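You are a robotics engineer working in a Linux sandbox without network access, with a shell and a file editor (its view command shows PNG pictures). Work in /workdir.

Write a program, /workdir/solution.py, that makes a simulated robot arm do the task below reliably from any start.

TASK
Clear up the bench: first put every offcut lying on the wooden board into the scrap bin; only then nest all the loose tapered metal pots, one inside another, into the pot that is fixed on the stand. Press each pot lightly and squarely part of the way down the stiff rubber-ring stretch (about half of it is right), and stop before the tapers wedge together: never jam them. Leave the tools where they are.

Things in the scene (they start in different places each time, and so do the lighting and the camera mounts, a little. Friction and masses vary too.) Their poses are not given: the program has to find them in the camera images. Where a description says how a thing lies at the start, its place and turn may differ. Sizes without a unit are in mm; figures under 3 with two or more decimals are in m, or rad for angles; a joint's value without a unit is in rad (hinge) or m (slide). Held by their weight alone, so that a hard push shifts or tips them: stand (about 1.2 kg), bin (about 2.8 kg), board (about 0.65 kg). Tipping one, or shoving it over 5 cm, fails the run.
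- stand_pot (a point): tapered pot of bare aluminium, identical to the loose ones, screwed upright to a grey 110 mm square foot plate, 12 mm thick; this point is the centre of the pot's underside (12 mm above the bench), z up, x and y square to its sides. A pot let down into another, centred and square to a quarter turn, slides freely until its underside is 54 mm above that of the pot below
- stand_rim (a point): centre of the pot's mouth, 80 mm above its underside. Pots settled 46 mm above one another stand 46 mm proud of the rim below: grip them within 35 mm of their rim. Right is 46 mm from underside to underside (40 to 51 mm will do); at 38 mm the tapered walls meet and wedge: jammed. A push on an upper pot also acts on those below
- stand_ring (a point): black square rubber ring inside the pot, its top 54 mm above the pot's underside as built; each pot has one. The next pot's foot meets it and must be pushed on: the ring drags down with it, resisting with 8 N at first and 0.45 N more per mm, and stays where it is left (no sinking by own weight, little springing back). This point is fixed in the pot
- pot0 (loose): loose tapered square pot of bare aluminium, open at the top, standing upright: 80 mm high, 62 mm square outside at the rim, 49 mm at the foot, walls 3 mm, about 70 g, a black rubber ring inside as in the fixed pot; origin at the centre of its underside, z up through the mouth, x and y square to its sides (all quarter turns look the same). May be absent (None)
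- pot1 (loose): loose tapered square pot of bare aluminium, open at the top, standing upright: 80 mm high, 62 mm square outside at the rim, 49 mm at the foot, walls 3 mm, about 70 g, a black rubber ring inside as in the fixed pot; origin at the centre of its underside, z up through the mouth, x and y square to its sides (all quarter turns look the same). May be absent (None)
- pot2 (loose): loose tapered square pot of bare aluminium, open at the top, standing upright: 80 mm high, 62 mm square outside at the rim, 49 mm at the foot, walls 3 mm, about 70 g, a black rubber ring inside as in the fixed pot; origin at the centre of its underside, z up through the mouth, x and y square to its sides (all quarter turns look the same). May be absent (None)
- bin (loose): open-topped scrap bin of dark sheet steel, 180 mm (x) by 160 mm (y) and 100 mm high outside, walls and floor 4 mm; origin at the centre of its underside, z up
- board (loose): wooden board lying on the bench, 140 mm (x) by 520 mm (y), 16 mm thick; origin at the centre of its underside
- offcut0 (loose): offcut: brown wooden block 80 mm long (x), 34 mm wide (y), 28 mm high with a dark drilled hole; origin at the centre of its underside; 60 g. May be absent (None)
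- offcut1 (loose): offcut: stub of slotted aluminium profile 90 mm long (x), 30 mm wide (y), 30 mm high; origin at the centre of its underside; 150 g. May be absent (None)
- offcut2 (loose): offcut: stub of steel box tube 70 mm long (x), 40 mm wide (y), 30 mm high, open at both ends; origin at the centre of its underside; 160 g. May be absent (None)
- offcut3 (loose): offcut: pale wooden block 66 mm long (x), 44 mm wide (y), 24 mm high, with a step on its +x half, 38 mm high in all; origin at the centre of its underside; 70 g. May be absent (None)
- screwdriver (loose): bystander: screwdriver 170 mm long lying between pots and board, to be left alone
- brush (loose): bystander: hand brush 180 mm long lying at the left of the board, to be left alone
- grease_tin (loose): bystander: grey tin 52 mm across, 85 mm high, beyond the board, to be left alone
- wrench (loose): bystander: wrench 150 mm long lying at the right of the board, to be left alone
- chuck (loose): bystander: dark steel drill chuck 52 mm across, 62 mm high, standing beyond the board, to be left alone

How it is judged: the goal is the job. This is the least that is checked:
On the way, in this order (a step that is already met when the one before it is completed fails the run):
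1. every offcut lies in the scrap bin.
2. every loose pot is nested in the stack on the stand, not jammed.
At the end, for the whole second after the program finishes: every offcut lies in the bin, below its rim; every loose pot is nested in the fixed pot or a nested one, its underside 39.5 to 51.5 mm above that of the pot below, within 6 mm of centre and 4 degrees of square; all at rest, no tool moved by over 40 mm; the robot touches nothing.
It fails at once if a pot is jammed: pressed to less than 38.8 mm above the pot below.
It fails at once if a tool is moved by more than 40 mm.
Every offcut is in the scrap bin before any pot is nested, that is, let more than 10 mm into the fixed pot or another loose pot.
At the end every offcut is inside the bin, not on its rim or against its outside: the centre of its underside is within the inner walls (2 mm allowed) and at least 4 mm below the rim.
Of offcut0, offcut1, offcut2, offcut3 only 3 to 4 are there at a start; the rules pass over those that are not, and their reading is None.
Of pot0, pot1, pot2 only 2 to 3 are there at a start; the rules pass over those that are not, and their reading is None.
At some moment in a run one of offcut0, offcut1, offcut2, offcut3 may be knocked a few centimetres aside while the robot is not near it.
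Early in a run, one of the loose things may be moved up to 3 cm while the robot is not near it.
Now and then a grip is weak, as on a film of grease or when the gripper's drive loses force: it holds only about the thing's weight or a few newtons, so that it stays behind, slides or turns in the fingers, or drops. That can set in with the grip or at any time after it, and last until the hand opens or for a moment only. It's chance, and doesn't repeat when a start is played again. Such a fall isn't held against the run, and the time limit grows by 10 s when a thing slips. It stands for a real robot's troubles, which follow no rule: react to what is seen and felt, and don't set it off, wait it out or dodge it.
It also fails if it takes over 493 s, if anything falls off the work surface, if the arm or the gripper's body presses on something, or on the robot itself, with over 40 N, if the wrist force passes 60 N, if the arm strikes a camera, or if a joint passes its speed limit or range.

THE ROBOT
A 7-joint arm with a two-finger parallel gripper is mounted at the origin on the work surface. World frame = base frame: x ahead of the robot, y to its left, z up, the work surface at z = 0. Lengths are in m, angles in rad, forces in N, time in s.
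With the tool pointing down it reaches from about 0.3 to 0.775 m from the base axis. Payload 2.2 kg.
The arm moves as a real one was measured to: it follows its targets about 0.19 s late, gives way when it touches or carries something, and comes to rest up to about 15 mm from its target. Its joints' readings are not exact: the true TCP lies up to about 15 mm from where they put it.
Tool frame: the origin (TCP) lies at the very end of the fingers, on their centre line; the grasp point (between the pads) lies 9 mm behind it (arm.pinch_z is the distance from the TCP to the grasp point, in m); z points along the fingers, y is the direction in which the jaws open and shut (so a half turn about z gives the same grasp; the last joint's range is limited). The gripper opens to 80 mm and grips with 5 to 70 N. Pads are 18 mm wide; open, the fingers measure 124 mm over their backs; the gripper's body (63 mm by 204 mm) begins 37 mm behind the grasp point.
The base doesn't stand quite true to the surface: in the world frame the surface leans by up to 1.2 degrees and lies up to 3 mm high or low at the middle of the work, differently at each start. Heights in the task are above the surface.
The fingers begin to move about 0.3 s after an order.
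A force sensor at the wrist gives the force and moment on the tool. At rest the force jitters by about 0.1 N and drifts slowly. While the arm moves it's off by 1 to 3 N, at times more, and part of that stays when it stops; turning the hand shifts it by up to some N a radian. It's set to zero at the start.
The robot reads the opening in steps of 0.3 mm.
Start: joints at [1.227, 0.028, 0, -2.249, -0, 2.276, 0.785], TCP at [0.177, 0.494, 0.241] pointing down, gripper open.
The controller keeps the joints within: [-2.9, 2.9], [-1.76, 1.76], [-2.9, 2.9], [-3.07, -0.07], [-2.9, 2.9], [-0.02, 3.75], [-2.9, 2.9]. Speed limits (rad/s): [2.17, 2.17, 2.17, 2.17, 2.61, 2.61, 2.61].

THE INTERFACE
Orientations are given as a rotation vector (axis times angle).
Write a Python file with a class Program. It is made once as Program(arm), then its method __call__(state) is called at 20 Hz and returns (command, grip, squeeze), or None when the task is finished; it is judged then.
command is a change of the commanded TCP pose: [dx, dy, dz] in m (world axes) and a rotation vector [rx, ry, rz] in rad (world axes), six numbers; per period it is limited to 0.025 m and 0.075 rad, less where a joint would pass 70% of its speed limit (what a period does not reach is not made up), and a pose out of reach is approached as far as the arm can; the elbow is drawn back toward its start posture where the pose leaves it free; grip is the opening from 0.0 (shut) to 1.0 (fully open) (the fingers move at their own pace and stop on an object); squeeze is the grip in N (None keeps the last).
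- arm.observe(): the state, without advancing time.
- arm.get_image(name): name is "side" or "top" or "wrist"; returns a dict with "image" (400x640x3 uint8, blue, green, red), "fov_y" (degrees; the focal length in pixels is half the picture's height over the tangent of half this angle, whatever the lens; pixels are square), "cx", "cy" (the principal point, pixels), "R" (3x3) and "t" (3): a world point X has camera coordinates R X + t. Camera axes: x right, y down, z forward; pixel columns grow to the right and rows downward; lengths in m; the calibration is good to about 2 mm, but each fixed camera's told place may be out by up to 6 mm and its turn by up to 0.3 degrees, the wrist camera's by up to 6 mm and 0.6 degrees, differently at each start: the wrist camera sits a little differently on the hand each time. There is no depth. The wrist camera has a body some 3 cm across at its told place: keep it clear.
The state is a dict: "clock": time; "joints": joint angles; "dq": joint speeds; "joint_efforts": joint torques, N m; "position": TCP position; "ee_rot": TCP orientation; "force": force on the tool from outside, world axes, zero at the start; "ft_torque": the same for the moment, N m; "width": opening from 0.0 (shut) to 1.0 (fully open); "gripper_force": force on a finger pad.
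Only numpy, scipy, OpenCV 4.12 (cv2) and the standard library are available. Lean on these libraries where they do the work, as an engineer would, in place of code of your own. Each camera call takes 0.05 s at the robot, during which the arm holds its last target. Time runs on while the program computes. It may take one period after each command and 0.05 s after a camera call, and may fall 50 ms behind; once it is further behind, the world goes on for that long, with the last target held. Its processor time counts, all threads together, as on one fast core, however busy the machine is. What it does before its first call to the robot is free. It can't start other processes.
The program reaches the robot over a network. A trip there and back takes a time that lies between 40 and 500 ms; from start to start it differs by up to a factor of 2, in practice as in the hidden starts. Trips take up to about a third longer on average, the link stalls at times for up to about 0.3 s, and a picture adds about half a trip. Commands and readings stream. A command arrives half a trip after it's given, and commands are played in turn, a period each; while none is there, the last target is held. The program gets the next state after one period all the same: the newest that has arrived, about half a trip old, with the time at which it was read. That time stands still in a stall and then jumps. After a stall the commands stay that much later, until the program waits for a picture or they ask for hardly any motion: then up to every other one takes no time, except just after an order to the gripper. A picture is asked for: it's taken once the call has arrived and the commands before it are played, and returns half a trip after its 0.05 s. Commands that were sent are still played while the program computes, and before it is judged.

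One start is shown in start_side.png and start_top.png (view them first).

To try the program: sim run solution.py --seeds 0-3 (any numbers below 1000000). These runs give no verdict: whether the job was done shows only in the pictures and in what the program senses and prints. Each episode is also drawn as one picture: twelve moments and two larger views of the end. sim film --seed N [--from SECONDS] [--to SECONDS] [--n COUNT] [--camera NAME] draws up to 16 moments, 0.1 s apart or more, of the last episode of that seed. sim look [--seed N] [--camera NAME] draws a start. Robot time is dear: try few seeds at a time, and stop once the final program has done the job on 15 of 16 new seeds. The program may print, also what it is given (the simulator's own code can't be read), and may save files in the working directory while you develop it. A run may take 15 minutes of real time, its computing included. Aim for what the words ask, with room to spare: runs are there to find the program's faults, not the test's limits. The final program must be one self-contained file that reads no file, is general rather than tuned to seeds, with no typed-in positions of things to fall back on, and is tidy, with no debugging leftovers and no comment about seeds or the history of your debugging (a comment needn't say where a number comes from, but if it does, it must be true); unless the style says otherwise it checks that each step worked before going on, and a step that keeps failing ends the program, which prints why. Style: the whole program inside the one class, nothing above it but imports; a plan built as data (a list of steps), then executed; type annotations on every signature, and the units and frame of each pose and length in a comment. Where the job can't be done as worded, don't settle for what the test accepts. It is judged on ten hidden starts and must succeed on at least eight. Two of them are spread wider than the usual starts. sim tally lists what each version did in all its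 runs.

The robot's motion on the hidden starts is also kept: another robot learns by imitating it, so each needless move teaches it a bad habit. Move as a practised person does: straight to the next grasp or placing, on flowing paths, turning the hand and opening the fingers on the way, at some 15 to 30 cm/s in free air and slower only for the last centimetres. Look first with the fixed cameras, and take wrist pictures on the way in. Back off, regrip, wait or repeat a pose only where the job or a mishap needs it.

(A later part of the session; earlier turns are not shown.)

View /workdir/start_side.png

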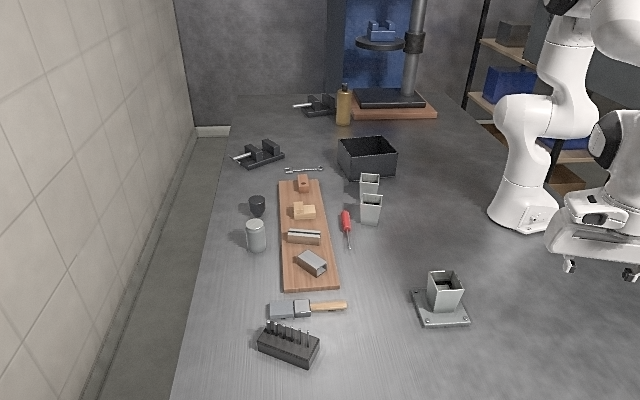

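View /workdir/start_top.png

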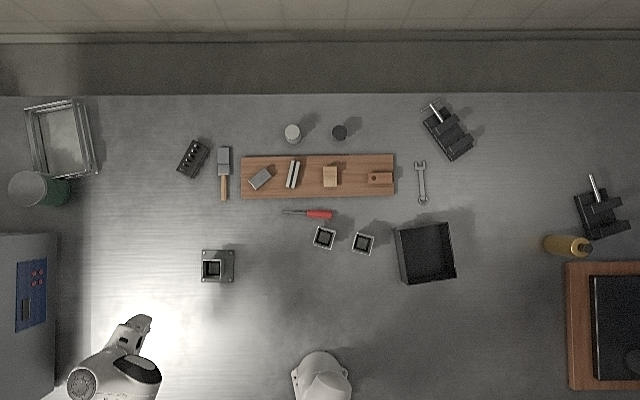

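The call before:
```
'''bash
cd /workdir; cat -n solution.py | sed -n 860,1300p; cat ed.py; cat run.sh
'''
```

```text
   860	    def walls(top: np.ndarray, foot: np.ndarray) -> list[tuple]:
   861	        """Upright and bottom edges of the walls between two loops, m."""
   862	        normals = np.cross(np.roll(foot, -1, 0) - foot, top - foot)
   863	        normals /= np.linalg.norm(normals, axis=1, keepdims=True)
   864	        return [edge for i in range(4) for edge in ((top[i], foot[i], 0, normals[i], normals[i - 1]),
   865	                                                    (foot[i], foot[(i + 1) % 4], 0, normals[i], normals[i]))]
   866	
   867	    @classmethod
   868	    def wire(cls, size: tuple[float, float, float], turn: float, edges: list[tuple],
   869	             piece: float = 0.045) -> Program.Shape:
   870	        """A wire model whose edges are cut into pieces no longer than `piece`, m."""
   871	        rows = []
   872	        for a, b, sign, one, other in edges:
   873	            cuts = np.linspace(a, b, int(np.ceil(np.linalg.norm(b - a) / piece - 1e-6)) + 1)
   874	            rows += [((p, q), sign, (one, other)) for p, q in zip(cuts, cuts[1:])]
   875	        return cls.Shape(size, turn, *(np.array(column, np.float32) for column in zip(*rows)))
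   876	
   877	    def build_shapes(self) -> None:
   878	        """Wire models of the things and the fingertips; m, origins at the underside unless said otherwise."""
   879	        loop, outline, walls, wire = self.loop, self.outline, self.walls, self.wire
   880	
   881	        def block(x: float, y: float, z: float) -> list[tuple]:
   882	            return outline(loop(x / 2, y / 2, z)) + walls(loop(x / 2, y / 2, z), loop(x / 2, y / 2, 0))
   883	
   884	        def disc(radius: float, z: float, count: int, x: float = 0.0) -> np.ndarray:
   885	            angles = np.arange(count) * 2 * np.pi / count
   886	            return np.c_[x + radius * np.cos(angles), radius * np.sin(angles), np.full(count, z)]
   887	
   888	        # Pots have their origin at the centre of the mouth. The top camera blurs the rim into a bright line.
   889	        size, quarter = (0.062, 0.062, 0.0), np.pi / 2
   890	        rim, inner, foot = loop(0.031, 0.031, 0), loop(0.028, 0.028, 0), loop(0.0245, 0.0245, -self.POT_HEIGHT)
   891	        plate = outline(loop(0.055, 0.055, -self.POT_HEIGHT))
   892	        ring = []
   893	        for corners, sign in ((loop(0.0232, 0.0232, -0.026), -1), (loop(0.0163, 0.0163, -0.026), 1)):
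   894	            for (a, b, *_), lip in zip(outline(corners), inner):         # seen only over the rim's inner lip
   895	                normal = np.cross(lip - a, b - a) / np.linalg.norm(np.cross(lip - a, b - a))
   896	                ring.append((a, b, sign, normal, normal))
   897	        mouth = outline(rim) + outline(inner, -1)
   898	        self.pot = wire(size, quarter, mouth + walls(rim, foot), 0.021)
   899	        self.pot_top = wire(size, quarter, mouth + walls(rim, rim + 0.44 * (foot - rim))[::2], 0.016)
   900	        self.mouth = wire(size, quarter, mouth, 0.016)
   901	        self.mouth_and_ring = wire(size, quarter, mouth + ring, 0.025)
   902	        self.pot_corners = np.r_[rim, foot]
   903	        self.pot_from_top = wire(size, quarter, outline(loop(0.033, 0.033, 0), 1) + outline(loop(0.027, 0.027, 0), -1)
   904	                                 + outline(loop(0.016, 0.016, -0.026), 1), 0.07)
   905	        self.pot_from_side = wire(size, quarter, outline(rim) + walls(rim, foot))
   906	        self.stand_from_top = wire(size, quarter, plate, 0.055)
   907	        self.stand_from_side = wire(size, quarter, outline(rim) + walls(rim, foot) + plate, 0.055)
   908	
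   909	        self.board_shape = wire((0.14, 0.52, 0.016), np.pi, outline(loop(0.07, 0.26, 0.016), 2), 0.07)
   910	        self.bin_shape = wire((0.18, 0.16, 0.1), np.pi, block(0.18, 0.16, 0.1), 0.06)
   911	        self.bin_rim = wire((0.18, 0.16, 0.1), np.pi, outline(loop(0.09, 0.08, 0.1)) + outline(loop(0.086, 0.076, 0.1)))
   912	        self.tool_shapes = {"tin": wire((0.052, 0.052, 0.085), 0.0, outline(disc(0.025, 0.085, 10), 1)),
   913	                            "chuck": wire((0.052, 0.052, 0.062), 0.0, outline(disc(0.025, 0.062, 10), -1))}
   914	        low, high = loop(0.018, 0.022, 0.024, -0.015), loop(0.015, 0.022, 0.038, 0.018)
   915	        self.offcut_shapes = {
   916	            "profile": wire((0.09, 0.03, 0.03), np.pi, block(0.09, 0.03, 0.03) + outline(loop(0.045, 0.004, 0.03), -1)[1::2]),
   917	            "tube": wire((0.07, 0.04, 0.03), np.pi, block(0.07, 0.04, 0.03)),
   918	            "stepped block": wire((0.066, 0.044, 0.038), 2 * np.pi, outline(high) + outline(low)[1:]
   919	                                  + walls(np.r_[high[:2], low[2:]], loop(0.033, 0.022, 0))),
   920	            "drilled block": wire((0.08, 0.034, 0.028), 2 * np.pi,
   921	                                  block(0.08, 0.034, 0.028) + outline(disc(0.0085, 0.028, 6, self.HOLE), -1))}
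   922	
   923	        # The ways in which a fallen thing may lie; a toppled pot has its mouth toward its x.
   924	        def box(x: float, y: float, z: float) -> Program.Shape:
   925	            return wire((x, y, z), np.pi, block(x, y, z))
   926	
   927	        wall = np.array([[0.037, -0.031, 0.0618], [0.037, 0.031, 0.0618], [-0.0438, 0.0245, 0.0488], [-0.0438, -0.0245, 0.0488]])
   928	        self.toppled_pot = wire((0.08, 0.062, 0.062), 2 * np.pi, outline(wall) + walls(wall, wall * [1, 1, 0] + [0.0045, 0, 0]))
   929	        flank = np.array([[0.033, -0.019, 0.044], [0.033, 0.019, 0.044], [0.003, 0.019, 0.044],
   930	                          [0.003, 0.005, 0.044], [-0.033, 0.005, 0.044], [-0.033, -0.019, 0.044]])
   931	        self.ways_to_lie = {name: [shape] for name, shape in self.offcut_shapes.items()}
   932	        self.ways_to_lie["pot"] = [self.pot, self.toppled_pot]
   933	        self.ways_to_lie["tube"] += [box(0.07, 0.03, 0.04)]
   934	        self.ways_to_lie["drilled block"] += [box(0.08, 0.034, 0.028), box(0.08, 0.028, 0.034)]
   935	        self.ways_to_lie["stepped block"] += [box(0.063, 0.044, 0.032)] + [
   936	            wire((0.066, 0.038, 0.044), 2 * np.pi, outline(flank * [1, side, 1])) for side in (1, -1)]
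   937	
   938	        # One open fingertip, mm, hand frame: the tip's front edge, the seam between black pad and white finger
   939	        # (front, top), the finger's back, the pad's face and the finger's end.
   940	        marks = [((8.7, 40.5, 4.7), (8.7, 48.5, 4.7), -1), ((8.7, 49.2, 4.7), (8.5, 49.3, 18.2), -1),
   941	                 ((8.2, 48.7, 18.4), (1.0, 47.7, 20.0), -1), ((8.8, 54.3, 4.7), (9.0, 54.4, 18.2), 1),
   942	                 ((-2.0, 40.0, 2.7), (-8.0, 40.0, 2.7), 0), ((9.0, 49.5, 4.2), (9.0, 53.5, 4.2), 1)]
   943	        up = np.array([0.0, 0.0, 1.0])
   944	        self.fingers = wire((0.018, 0.08, 0.018), 0.0, [
   945	            (np.array(a) * [1, side, 1] / 1000, np.array(b) * [1, side, 1] / 1000, sign * side, up, up)
   946	            for a, b, sign in marks for side in (1, -1)])
   947	
   948	    # ------------------------------------------------------------------ matching wire models to pictures
   949	
   950	    @staticmethod
   951	    def contrast(slopes: np.ndarray, normals: np.ndarray, sign: np.ndarray) -> np.ndarray:
   952	        """Height of the step across an edge, from sampled slopes (..., 4) and unit normals (..., 2)."""
   953	        light = slopes[..., 0] * normals[..., 0] + slopes[..., 2] * normals[..., 1]
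   954	        warmth = slopes[..., 1] * normals[..., 0] + slopes[..., 3] * normals[..., 1]
   955	        return np.where(sign == 0, np.sqrt(light ** 2 + warmth ** 2),
   956	                        np.maximum(np.where(sign == 2, warmth, light * sign), 0))
   957	
   958	    @staticmethod
   959	    def facing(shape: Program.Shape, eye: np.ndarray) -> np.ndarray:
   960	        """Weights (n, edges), 0 for hidden edges, for cameras at eye (n, 3), m, in the shape's frame."""
   961	        ahead = eye @ shape.faces.reshape(-1, 3).T - (shape.faces * shape.edges[:, :1]).sum(-1).ravel()
   962	        ahead = np.maximum(ahead[:, 0::2], ahead[:, 1::2]) / np.linalg.norm(eye, axis=1, keepdims=True)
   963	        return np.clip(4 * ahead - 0.2, 0, 1) * np.where(shape.faces[:, 0, 2] > 0.9, 1, 0.5).astype(np.float32)
   964	
   965	    def match(self, view: Program.View, shape: Program.Shape, poses: np.ndarray, blur: float) -> np.ndarray:
   966	        """How well, 0 to 1, a picture shows all of a shape's edges at each of the poses (n, 6), view's frame."""
   967	        if len(poses) > 1500:
   968	            return np.concatenate([self.match(view, shape, poses[i:i + 1500], blur) for i in range(0, len(poses), 1500)])
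   969	        turns = np.zeros((len(poses), 3, 3), np.float32)
   970	        turns[:, 0, 0] = turns[:, 1, 1] = np.cos(poses[:, 3])
   971	        turns[:, 1, 0], turns[:, 0, 1], turns[:, 2, 2] = np.sin(poses[:, 3]), -np.sin(poses[:, 3]), 1
   972	        if poses[:, 4:].any():
   973	            turns = Rotation.from_rotvec(np.c_[poses[:, 4:], np.zeros(len(poses))]).as_matrix().astype(np.float32) @ turns
   974	        seen = self.facing(shape, np.einsum("nji,nj->ni", turns, (view.eye - poses[:, :3]).astype(np.float32)))
   975	        used = seen.any(0)
   976	        if not used.any():
   977	            return np.zeros(len(poses))
   978	        ends = shape.edges[used].reshape(-1, 3) @ turns.transpose(0, 2, 1) + poses[:, None, :3].astype(np.float32)
   979	        pixels = view.project(ends).reshape(len(poses), -1, 2, 2)
   980	        start = np.ascontiguousarray(pixels[:, :, 0])
   981	        along = np.ascontiguousarray(pixels[:, :, 1] - pixels[:, :, 0])
   982	        length = np.sqrt(along[..., 0] ** 2 + along[..., 1] ** 2) + 1e-6
   983	        normals = np.stack([along[..., 1] / length, -along[..., 0] / length], -1)
   984	        slopes = sum(view.sample(view.slope(blur), start + share * along) for share in (0.125, 0.375, 0.625, 0.875))
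   985	        step = self.contrast(slopes / 4, normals, shape.sign[used])
   986	        weights = seen[:, used] * np.minimum(length / 4, 1) + 1e-6
   987	        if view.unhidden is not None:                                    # a hidden edge counts little, and as faint
   988	            shown = view.sample(view.unhidden, start + 0.2 * along)[..., 0] * view.sample(view.unhidden, start + 0.8 * along)[..., 0]
   989	            step, weights = shown * step + (1 - shown) * 0.06, weights * (0.25 + 0.75 * shown)
   990	        return np.exp((weights * np.log(0.15 + step / (step + 0.15))).sum(1) / weights.sum(1)) - 0.15
   991	
   992	    def rater(self, view: Program.View, shape: Program.Shape) -> Callable[[np.ndarray, float], np.ndarray]:
   993	        """`match` for one picture and one shape."""
   994	        return lambda poses, blur: self.match(view, shape, poses, blur)
   995	
   996	    @staticmethod
   997	    def lattice(pose: np.ndarray, reach: tuple[float, ...], step: tuple[float, ...]) -> np.ndarray:
   998	        """Poses (n, 6) within reach of a pose, a step apart, in its first coordinates (m, rad)."""
   999	        counts = [int(np.ceil(r / s - 1e-6)) if s else 0 for r, s in zip(reach, step)]
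  1000	        axes = [np.arange(-n, n + 1) * s for n, s in zip(counts, step)] + [np.zeros(1)] * (6 - len(counts))
  1001	        return pose + np.stack(np.meshgrid(*axes, indexing="ij"), -1).reshape(-1, 6)
  1002	
  1003	    def climb(self, rate: Callable[[np.ndarray, float], np.ndarray], poses: np.ndarray, step: tuple[float, ...],
  1004	              blurs: tuple[float, ...], keep: int = 20) -> tuple[float, np.ndarray]:
  1005	        """Beam search, ever finer, from poses a step (m, rad) apart: the best rating and its pose."""
  1006	        moves = self.lattice(np.zeros(6), step, step)
  1007	        scores = rate(poses, blurs[0])
  1008	        for blur in blurs[1:]:
  1009	            moves = moves / 2
  1010	            poses = (poses[np.argsort(-scores)[:keep], None] + moves).reshape(-1, 6)
  1011	            poses = poses[np.unique((poses @ np.sqrt([2, 3, 5, 7, 11, 13])).round(9), return_index=True)[1]]
  1012	            scores = rate(poses, blur)
  1013	        return float(scores.max()), poses[scores.argmax()]
  1014	
  1015	    def seek(self, rate: Callable[[np.ndarray, float], np.ndarray], pose: np.ndarray, reach: tuple[float, ...],
  1016	             step: tuple[float, ...], blurs: tuple[float, ...]) -> tuple[float, np.ndarray]:
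  1017	        """The best rating and pose within reach (m, rad) of a pose."""
  1018	        return self.climb(rate, self.lattice(pose, reach, step), step, blurs)
  1019	
  1020	    def peaks(self, rate: Callable[[np.ndarray, float], np.ndarray], poses: np.ndarray, step: tuple[float, ...],
  1021	              blurs: tuple[float, ...], count: int, apart: float) -> list[tuple[float, np.ndarray]]:
  1022	        """The best (rating, pose) pairs, refined, that lie at least `apart`, m, from one another."""
  1023	        scores, found = rate(poses, blurs[0]) if len(poses) else np.zeros(0), []
  1024	        while len(found) < count and len(poses):
  1025	            near = np.linalg.norm(poses[:, :2] - poses[scores.argmax(), :2], axis=1) < apart
  1026	            found.append(self.climb(rate, poses[near][np.argsort(-scores[near])[:16]], step, blurs, 16))
  1027	            poses, scores = poses[~near], scores[~near]
  1028	        return sorted(found, key=lambda pair: -pair[0])
  1029	
  1030	    def polish(self, view: Program.View, shape: Program.Shape, pose: np.ndarray, slack: tuple[float, ...]) -> np.ndarray:
  1031	        """Least-squares fit of a shape's edges from a close pose; slack (m, rad): how far each coordinate may be off."""
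  1032	        prior, scale = pose.copy(), np.array(slack)
  1033	        points = shape.edges[:, :1] + np.array([0.2, 0.5, 0.8])[:, None] * (shape.edges[:, 1:] - shape.edges[:, :1])
  1034	        for reach in (3.0, 2.0, 1.5):                                   # pixels searched across each edge
  1035	            seen = self.facing(shape, (np.linalg.inv(self.frame(pose))[:3] @ np.r_[view.eye, 1])[None])[0]
  1036	            pixels = view.project(self.put(pose, points))
  1037	            along = (pixels[:, 2] - pixels[:, 0])[:, None]
  1038	            normals = along[..., ::-1] * [1, -1] / (np.linalg.norm(along, axis=-1, keepdims=True) + 1e-6)
  1039	            shifts = np.arange(-reach, reach + 0.1, 0.25)
  1040	            across = pixels[:, :, None] + shifts[:, None] * normals[:, :, None]
  1041	            slopes = sum(view.sample(view.slope(0.7), across + slide * along[:, :, None])
  1042	                         for slide in (-0.2, -0.1, 0, 0.1, 0.2)) / 5
  1043	            step = self.contrast(slopes, normals[:, :, None], shape.sign[:, None, None])
  1044	            peak, height = step.argmax(-1), step.max(-1)
  1045	            crest = np.maximum(step - 0.8 * height[..., None], 0) + 1e-9
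  1046	            found = pixels + ((crest * shifts).sum(-1) / crest.sum(-1))[..., None] * normals
  1047	            weights = seen[:, None] * height / (height + 0.1) * (peak > 0) * (peak < len(shifts) - 1)
  1048	            if view.unhidden is not None:
  1049	                weights = weights * view.sample(view.unhidden, pixels)[..., 0]
  1050	
  1051	            def misfit(change: np.ndarray) -> np.ndarray:
  1052	                off = ((view.project(self.put(prior + change * scale, points)) - found) * normals).sum(-1)
  1053	                return np.r_[(weights * off).ravel(), 0.5 * change]
  1054	
  1055	            pose = prior + scale * least_squares(misfit, (pose - prior) / scale, loss="soft_l1", f_scale=0.4, max_nfev=6).x
  1056	        return pose
  1057	
  1058	    # ------------------------------------------------------------------ the fixed cameras
  1059	
  1060	    def picture(self, camera: str) -> Program.View:
  1061	        """Take a picture: a fixed camera's is in the world frame, the wrist camera's in the arm frame."""
  1062	        before = self.arm.observe()["clock"]
  1063	        shot = self.arm.get_image(camera)
  1064	        self.state = self.arm.observe()
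  1065	        if before > 0.2:                                                 # a picture takes a trip and a half
  1066	            self.trip = min(self.trip, (self.state["clock"] - before - self.PERIOD) / 1.5)
  1067	        to_camera = np.vstack([np.c_[shot["R"], shot["t"]], [0, 0, 0, 1]])
  1068	        return self.View(shot, self.remount @ to_camera if camera == "wrist" else to_camera)
  1069	
  1070	    @staticmethod
  1071	    def spread(places: np.ndarray, z: float | np.ndarray, turn: float, step: float = np.pi / 12) -> np.ndarray:
  1072	        """Poses (n, 6) at each of the places (x, y) and height z, m, yawed in steps up to `turn`, rad."""
  1073	        yaws = np.arange(0, max(turn, step) - 1e-6, step)
  1074	        poses = np.zeros((len(places), len(yaws), 6))
  1075	        poses[..., :2], poses[..., 2], poses[..., 3] = places[:, None, :2], z, yaws
  1076	        return poses.reshape(-1, 6)
  1077	
  1078	    def bench(self, step: float) -> np.ndarray:
  1079	        """Places (n, 2), m, world frame, a step apart, over the part of the bench that the arm can serve."""
  1080	        places = self.lattice(np.zeros(6), (0.82, 0.82), (step, step))[:, :2]
  1081	        radius = np.linalg.norm(places, axis=1)
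  1082	        return places[(radius > 0.27) & (radius < 0.82) & (places[:, 0] > 0.15)]
  1083	
  1084	    @staticmethod
  1085	    def strongest(view: Program.View, layer: np.ndarray, places: np.ndarray, z: float, count: int) -> np.ndarray:
  1086	        """Those `count` of the places (x, y) at height z, m, world frame, where a layer of a picture is highest."""
  1087	        values = view.sample(layer, view.project(np.c_[places[:, :2], np.full(len(places), z)]))[:, 0]
  1088	        return places[np.argsort(-values)[:count]]
  1089	
  1090	    def confirm(self, rate: Callable[[np.ndarray, float], np.ndarray], pose: np.ndarray) -> float:
  1091	        """The side camera's rating of a pose from the top camera; the two disagree by a centimetre or two."""
  1092	        return self.seek(rate, pose, (0.016, 0.024, 0, 0), (0.004, 0.004, 0, 0.1), (1.0, 0.7))[0]
  1093	
  1094	    def refresh(self, thing: Program.Thing, rate: Callable[[np.ndarray, float], np.ndarray]) -> float:
  1095	        """Rate a thing in a new top picture, and update its pose if that clearly shows it somewhere else."""
  1096	        step, blurs = (0.004, 0.004, 0, 0.1), (1.0, 0.7, 0.5)
  1097	        rating, pose = self.seek(rate, thing.pose, (0.036, 0.036, 0, min(thing.shape.turn, 0.4)), step, blurs)
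  1098	        unmoved = self.seek(rate, thing.pose, (0, 0, 0, 0), step, blurs)[0]
  1099	        if rating > max(0.85 * thing.rating, 1.2 * unmoved, 0.45):
  1100	            thing.pose = pose
  1101	        return rating
  1102	
  1103	    def find_board(self, top: Program.View) -> Program.Thing:
  1104	        """The board: a wood-coloured patch of the right size."""
  1105	        wood = cv2.morphologyEx((top.tone[..., 1] > 0.18).astype(np.uint8), cv2.MORPH_OPEN, np.ones((3, 3)))
  1106	        found = []
  1107	        for contour in cv2.findContours(wood, cv2.RETR_EXTERNAL, cv2.CHAIN_APPROX_SIMPLE)[0]:
  1108	            rays = np.c_[contour[:, 0], np.ones(len(contour))] @ np.linalg.inv(top.matrix[:, :3]).T
  1109	            patch = (top.eye + rays * ((self.board_shape.size[2] - top.eye[2]) / rays[:, 2:]))[:, :2]
  1110	            centre, sides, angle = cv2.minAreaRect(patch.astype(np.float32))
  1111	            if 0.4 < max(sides) < 0.75 and 0.1 < min(sides) < 0.3 and np.hypot(*centre) < 0.85:
  1112	                guess = np.r_[centre, 0, np.radians(angle) + np.pi / 2 * (sides[0] > sides[1]), 0, 0]
  1113	                found.append(self.seek(self.rater(top, self.board_shape), guess, (0.04, 0.056, 0, 0.2),
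  1114	                                       (0.008, 0.008, 0, 0.04), (2.0, 1.0, 0.7)))
  1115	        if not found:
  1116	            raise self.Mishap("the board is not to be seen")
  1117	        rating, pose = max(found, key=lambda pair: pair[0])
  1118	        return self.Thing("board", self.board_shape, pose, rating)
  1119	
  1120	    def find_bin(self, top: Program.View, side: Program.View) -> Program.Thing:
  1121	        """The bin; the side camera settles which way round the nearly square box stands."""
  1122	        rate = self.rater(top, self.bin_shape)
  1123	        rough = self.climb(rate, self.spread(self.bench(0.02), 0, np.pi / 2), (0.02, 0.02, 0, 0.26), (3.0, 2.0))[1]
  1124	        both = [self.seek(rate, rough + [0, 0, 0, turn, 0, 0], (0.02, 0.02, 0, 0.1), (0.004, 0.004, 0, 0.05), (1.0, 0.7))
  1125	                for turn in (0, np.pi / 2)]
  1126	        rating, pose = max(both, key=lambda pair: pair[0] + self.confirm(self.rater(side, self.bin_shape), pair[1]))
  1127	        if rating < 0.4:
  1128	            raise self.Mishap("the bin is not to be seen")
  1129	        return self.Thing("bin", self.bin_shape, pose, rating)
  1130	
  1131	    def find_tools(self, top: Program.View, side: Program.View) -> list[Program.Thing]:
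  1132	        """The pale tin and the dark chuck beyond the board, the only tools tall enough to be in the hand's way."""
  1133	        places = self.lattice(np.r_[self.board.pose[:2] + [0.2, 0], 0, 0, 0, 0], (0.16, 0.24), (0.005, 0.005))
  1134	        places = places[~self.over(self.board, places, 0.025)]
  1135	        tools = []
  1136	        for name, shape in self.tool_shapes.items():
  1137	            found = self.peaks(self.rater(top, shape), places, (0.005, 0.005), (1.0, 0.7), 3, 0.03)
  1138	            rating, pose = max(found, key=lambda pair: pair[0] + self.confirm(self.rater(side, shape), pair[1]))
  1139	            tools.append(self.Thing(name, shape, pose, rating))
  1140	        return tools
  1141	
  1142	    def over(self, thing: Program.Thing, places: np.ndarray, margin: float) -> np.ndarray:
  1143	        """Which of the places (..., 2 or more), m, world frame, lie within a thing's outline widened by a margin."""
  1144	        inside = (places[..., :2] - thing.pose[:2]) @ self.frame(thing.pose)[:2, :2]
  1145	        return (np.abs(inside) < np.array(thing.shape.size[:2]) / 2 + margin).all(-1)
  1146	
  1147	    def pot_candidates(self, top: Program.View) -> list[tuple[float, np.ndarray]]:
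  1148	        """Ratings and world poses of what looks like a pot's mouth, sought where there are thin dark lines."""
  1149	        lines = cv2.blur(cv2.morphologyEx(top.tone[..., 0], cv2.MORPH_BLACKHAT, np.ones((7, 7))), (13, 13))
  1150	        places = self.bench(0.005)
  1151	        places = places[~self.over(self.bin, places, 0.015) & ~self.over(self.board, places, 0.0)]
  1152	        poses = self.spread(self.strongest(top, lines, places, 0.06, 5000), self.POT_HEIGHT, np.pi / 2)
  1153	        return self.peaks(self.rater(top, self.pot_from_top), poses, (0.005, 0.005, 0, 0.26), (1.0, 0.7, 0.5), 7, 0.055)
  1154	
  1155	    def find_pots(self, top: Program.View, side: Program.View) -> tuple[Program.Thing, list[Program.Thing]]:
  1156	        """The pot on the stand, told by its foot plate, and the loose pots."""
  1157	        candidates = self.pot_candidates(top)
  1158	
  1159	        def on_plate(pose: np.ndarray) -> np.ndarray:
  1160	            return np.r_[top.eye + (pose[:3] - top.eye) * (1 - 0.012 / (top.eye[2] - pose[2])), pose[3:]]
  1161	
  1162	        def as_stand(pair: tuple[float, np.ndarray]) -> float:
  1163	            plate = self.seek(self.rater(top, self.stand_from_top), on_plate(pair[1]), (0.006, 0.006, 0, 0.1),
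  1164	                              (0.003, 0.003, 0, 0.05), (0.7, 0.7))[0]
  1165	            return 0.5 * pair[0] + plate + self.confirm(self.rater(side, self.stand_from_side), on_plate(pair[1]))
  1166	
  1167	        rating, pose = max(candidates, key=as_stand)
  1168	        stand = self.Thing("stack", self.mouth, on_plate(pose), rating)
  1169	        loose = [(rating + 0.5 * self.confirm(self.rater(side, self.pot_from_side), pose), rating, pose)
  1170	                 for rating, pose in candidates if np.linalg.norm(pose[:2] - stand.pose[:2]) > 0.07]
  1171	        loose = sorted(loose, key=lambda entry: -entry[0])[:3]
  1172	        return stand, [self.Thing(f"pot {i + 1}", self.pot, pose, rating)
  1173	                       for i, (total, rating, pose) in enumerate(loose) if total > 0.62]
  1174	
  1175	    def offcut_rater(self, view: Program.View, name: str, shape: Program.Shape,
  1176	                     ground: float = -np.inf) -> Callable[[np.ndarray, float], np.ndarray]:
  1177	        """Edge match, marked down where the top is not the offcut's colour, or wood darker than `ground` (a shadow)."""
  1178	        spots = self.loop(0.3 * shape.size[0], 0.3 * shape.size[1], 0) @ [1, 1j, 0]
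  1179	
  1180	        def rate(poses: np.ndarray, blur: float) -> np.ndarray:
  1181	            turned = spots * np.exp(1j * poses[:, 3:4])
  1182	            points = poses[:, None, :3] + np.stack([turned.real, turned.imag, np.full(turned.shape, shape.size[2])], -1)
  1183	            light, warmth = view.sample(view.tone, view.project(points)).T
  1184	            if "block" in name:
  1185	                lit = (light.sum(0) - light.min(0)) / 3 - ground
  1186	                colour = np.clip((warmth.min(0) - 0.1) / 0.1, 0, 1) * np.clip(1.3 + lit / 0.3, 0, 1)
  1187	            else:
  1188	                colour = np.clip((0.3 - warmth.max(0)) / 0.1, 0, 1)
  1189	            scores = np.zeros(len(poses))
  1190	            if colour.max() > 0.5:
  1191	                scores[colour > 0.5] = self.match(view, shape, poses[colour > 0.5], blur)
  1192	            return scores * colour
  1193	
  1194	        return rate
  1195	
  1196	    def thing_rater(self, view: Program.View, name: str, shape: Program.Shape) -> Callable[[np.ndarray, float], np.ndarray]:
  1197	        """Rater of a pot or an offcut lying in one of its ways; a plain wooden box is easily mistaken for a shadow."""
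  1198	        if shape is self.pot:
  1199	            return self.rater(view, self.mouth_and_ring)
  1200	        wood = view.tone[..., 0][view.tone[..., 1] > 0.18]
  1201	        plain = shape is not self.offcut_shapes.get(name) and wood.size > 0
  1202	        return self.offcut_rater(view, name, shape, float(np.median(wood)) if plain else -np.inf)
  1203	
  1204	    def find_offcuts(self, top: Program.View, side: Program.View | None, names: list[str]) -> list[Program.Thing]:
  1205	        """Those of the named offcuts that lie on the board; the best matches claim their places first."""
  1206	        height = self.board_shape.size[2]
  1207	        places = self.put(self.board.pose, self.lattice(np.zeros(6), (0.06, 0.25), (0.003, 0.003))[:, :3] + [0, 0, height])
  1208	        ground = float(np.median(top.sample(top.tone, top.project(places))[:, 0]))
  1209	        busy = cv2.blur(np.abs(top.slope(1.0)).sum(-1), (15, 15))
  1210	        light = cv2.GaussianBlur(top.tone[..., 0], (0, 0), 0.6)
  1211	        ring = cv2.circle(np.zeros((9, 9), np.uint8), (4, 4), 4, 1)
  1212	        holes = (cv2.erode(light, ring) - cv2.blur(light, (3, 3))) * (cv2.erode(top.tone[..., 1], ring) > 0.15)
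  1213	        candidates = []
  1214	        for name in names:
  1215	            shape = self.offcut_shapes[name]
  1216	            if name == "drilled block":                                  # sought around its hole
  1217	                poses = self.spread(self.strongest(top, holes, places, height + shape.size[2], 40), height, shape.turn, 0.13)
  1218	                poses[:, :2] -= self.HOLE * np.c_[np.cos(poses[:, 3]), np.sin(poses[:, 3])]
  1219	            else:
  1220	                poses = self.spread(self.strongest(top, busy, places[::2], height + shape.size[2], 1500), height, shape.turn)
  1221	            rate = self.offcut_rater(top, name, shape, ground + 0.2 * (name == "stepped block"))
  1222	            for rating, pose in self.peaks(rate, poses, (0.004, 0.004, 0, 0.2), (1.0, 0.7, 0.5), 3, 0.04):
  1223	                total = rating + 0.5 * (self.confirm(self.offcut_rater(side, name, shape), pose) if side else 0.25)
  1224	                if name == "drilled block":
  1225	                    hole = top.project(self.put(pose, np.array([[self.HOLE, 0, shape.size[2]]])))
  1226	                    total += float(np.clip(top.sample(cv2.dilate(holes, None), hole).item() - 0.1, -0.2, 0.2))
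  1227	                candidates.append((total, self.Thing(name, shape, pose, rating)))
  1228	        found: list[Program.Thing] = []
  1229	        for total, thing in sorted(candidates, key=lambda pair: -pair[0]):
  1230	            if total > 0.68 and all(thing.name != other.name and not self.over(other, thing.pose, 0.025) for other in found):
  1231	                found.append(thing)
  1232	        return found
import re
s=open('solution.py').read()
def rep(a,b):
    global s
    assert s.count(a)==1,(s.count(a),a)
    s=s.replace(a,b)
def between(a,b,new):
    global s
    i=s.index(a);j=s.index(b,i);s=s[:i]+new+s[j:]
def save(): open('solution.py','w').write(s)
#!/bin/bash
python3 mkdev.py $2; sim run dev.py --seeds $1 > out.txt 2>&1
awk '/^seed [0-9]+:/{gsub(":","",$2); s=$2} /LOG/{print "mv "$2" data/r"s".pkl"}' out.txt | sh
cat out.txt | grep -v -e LOG -e drawn -e printed
```

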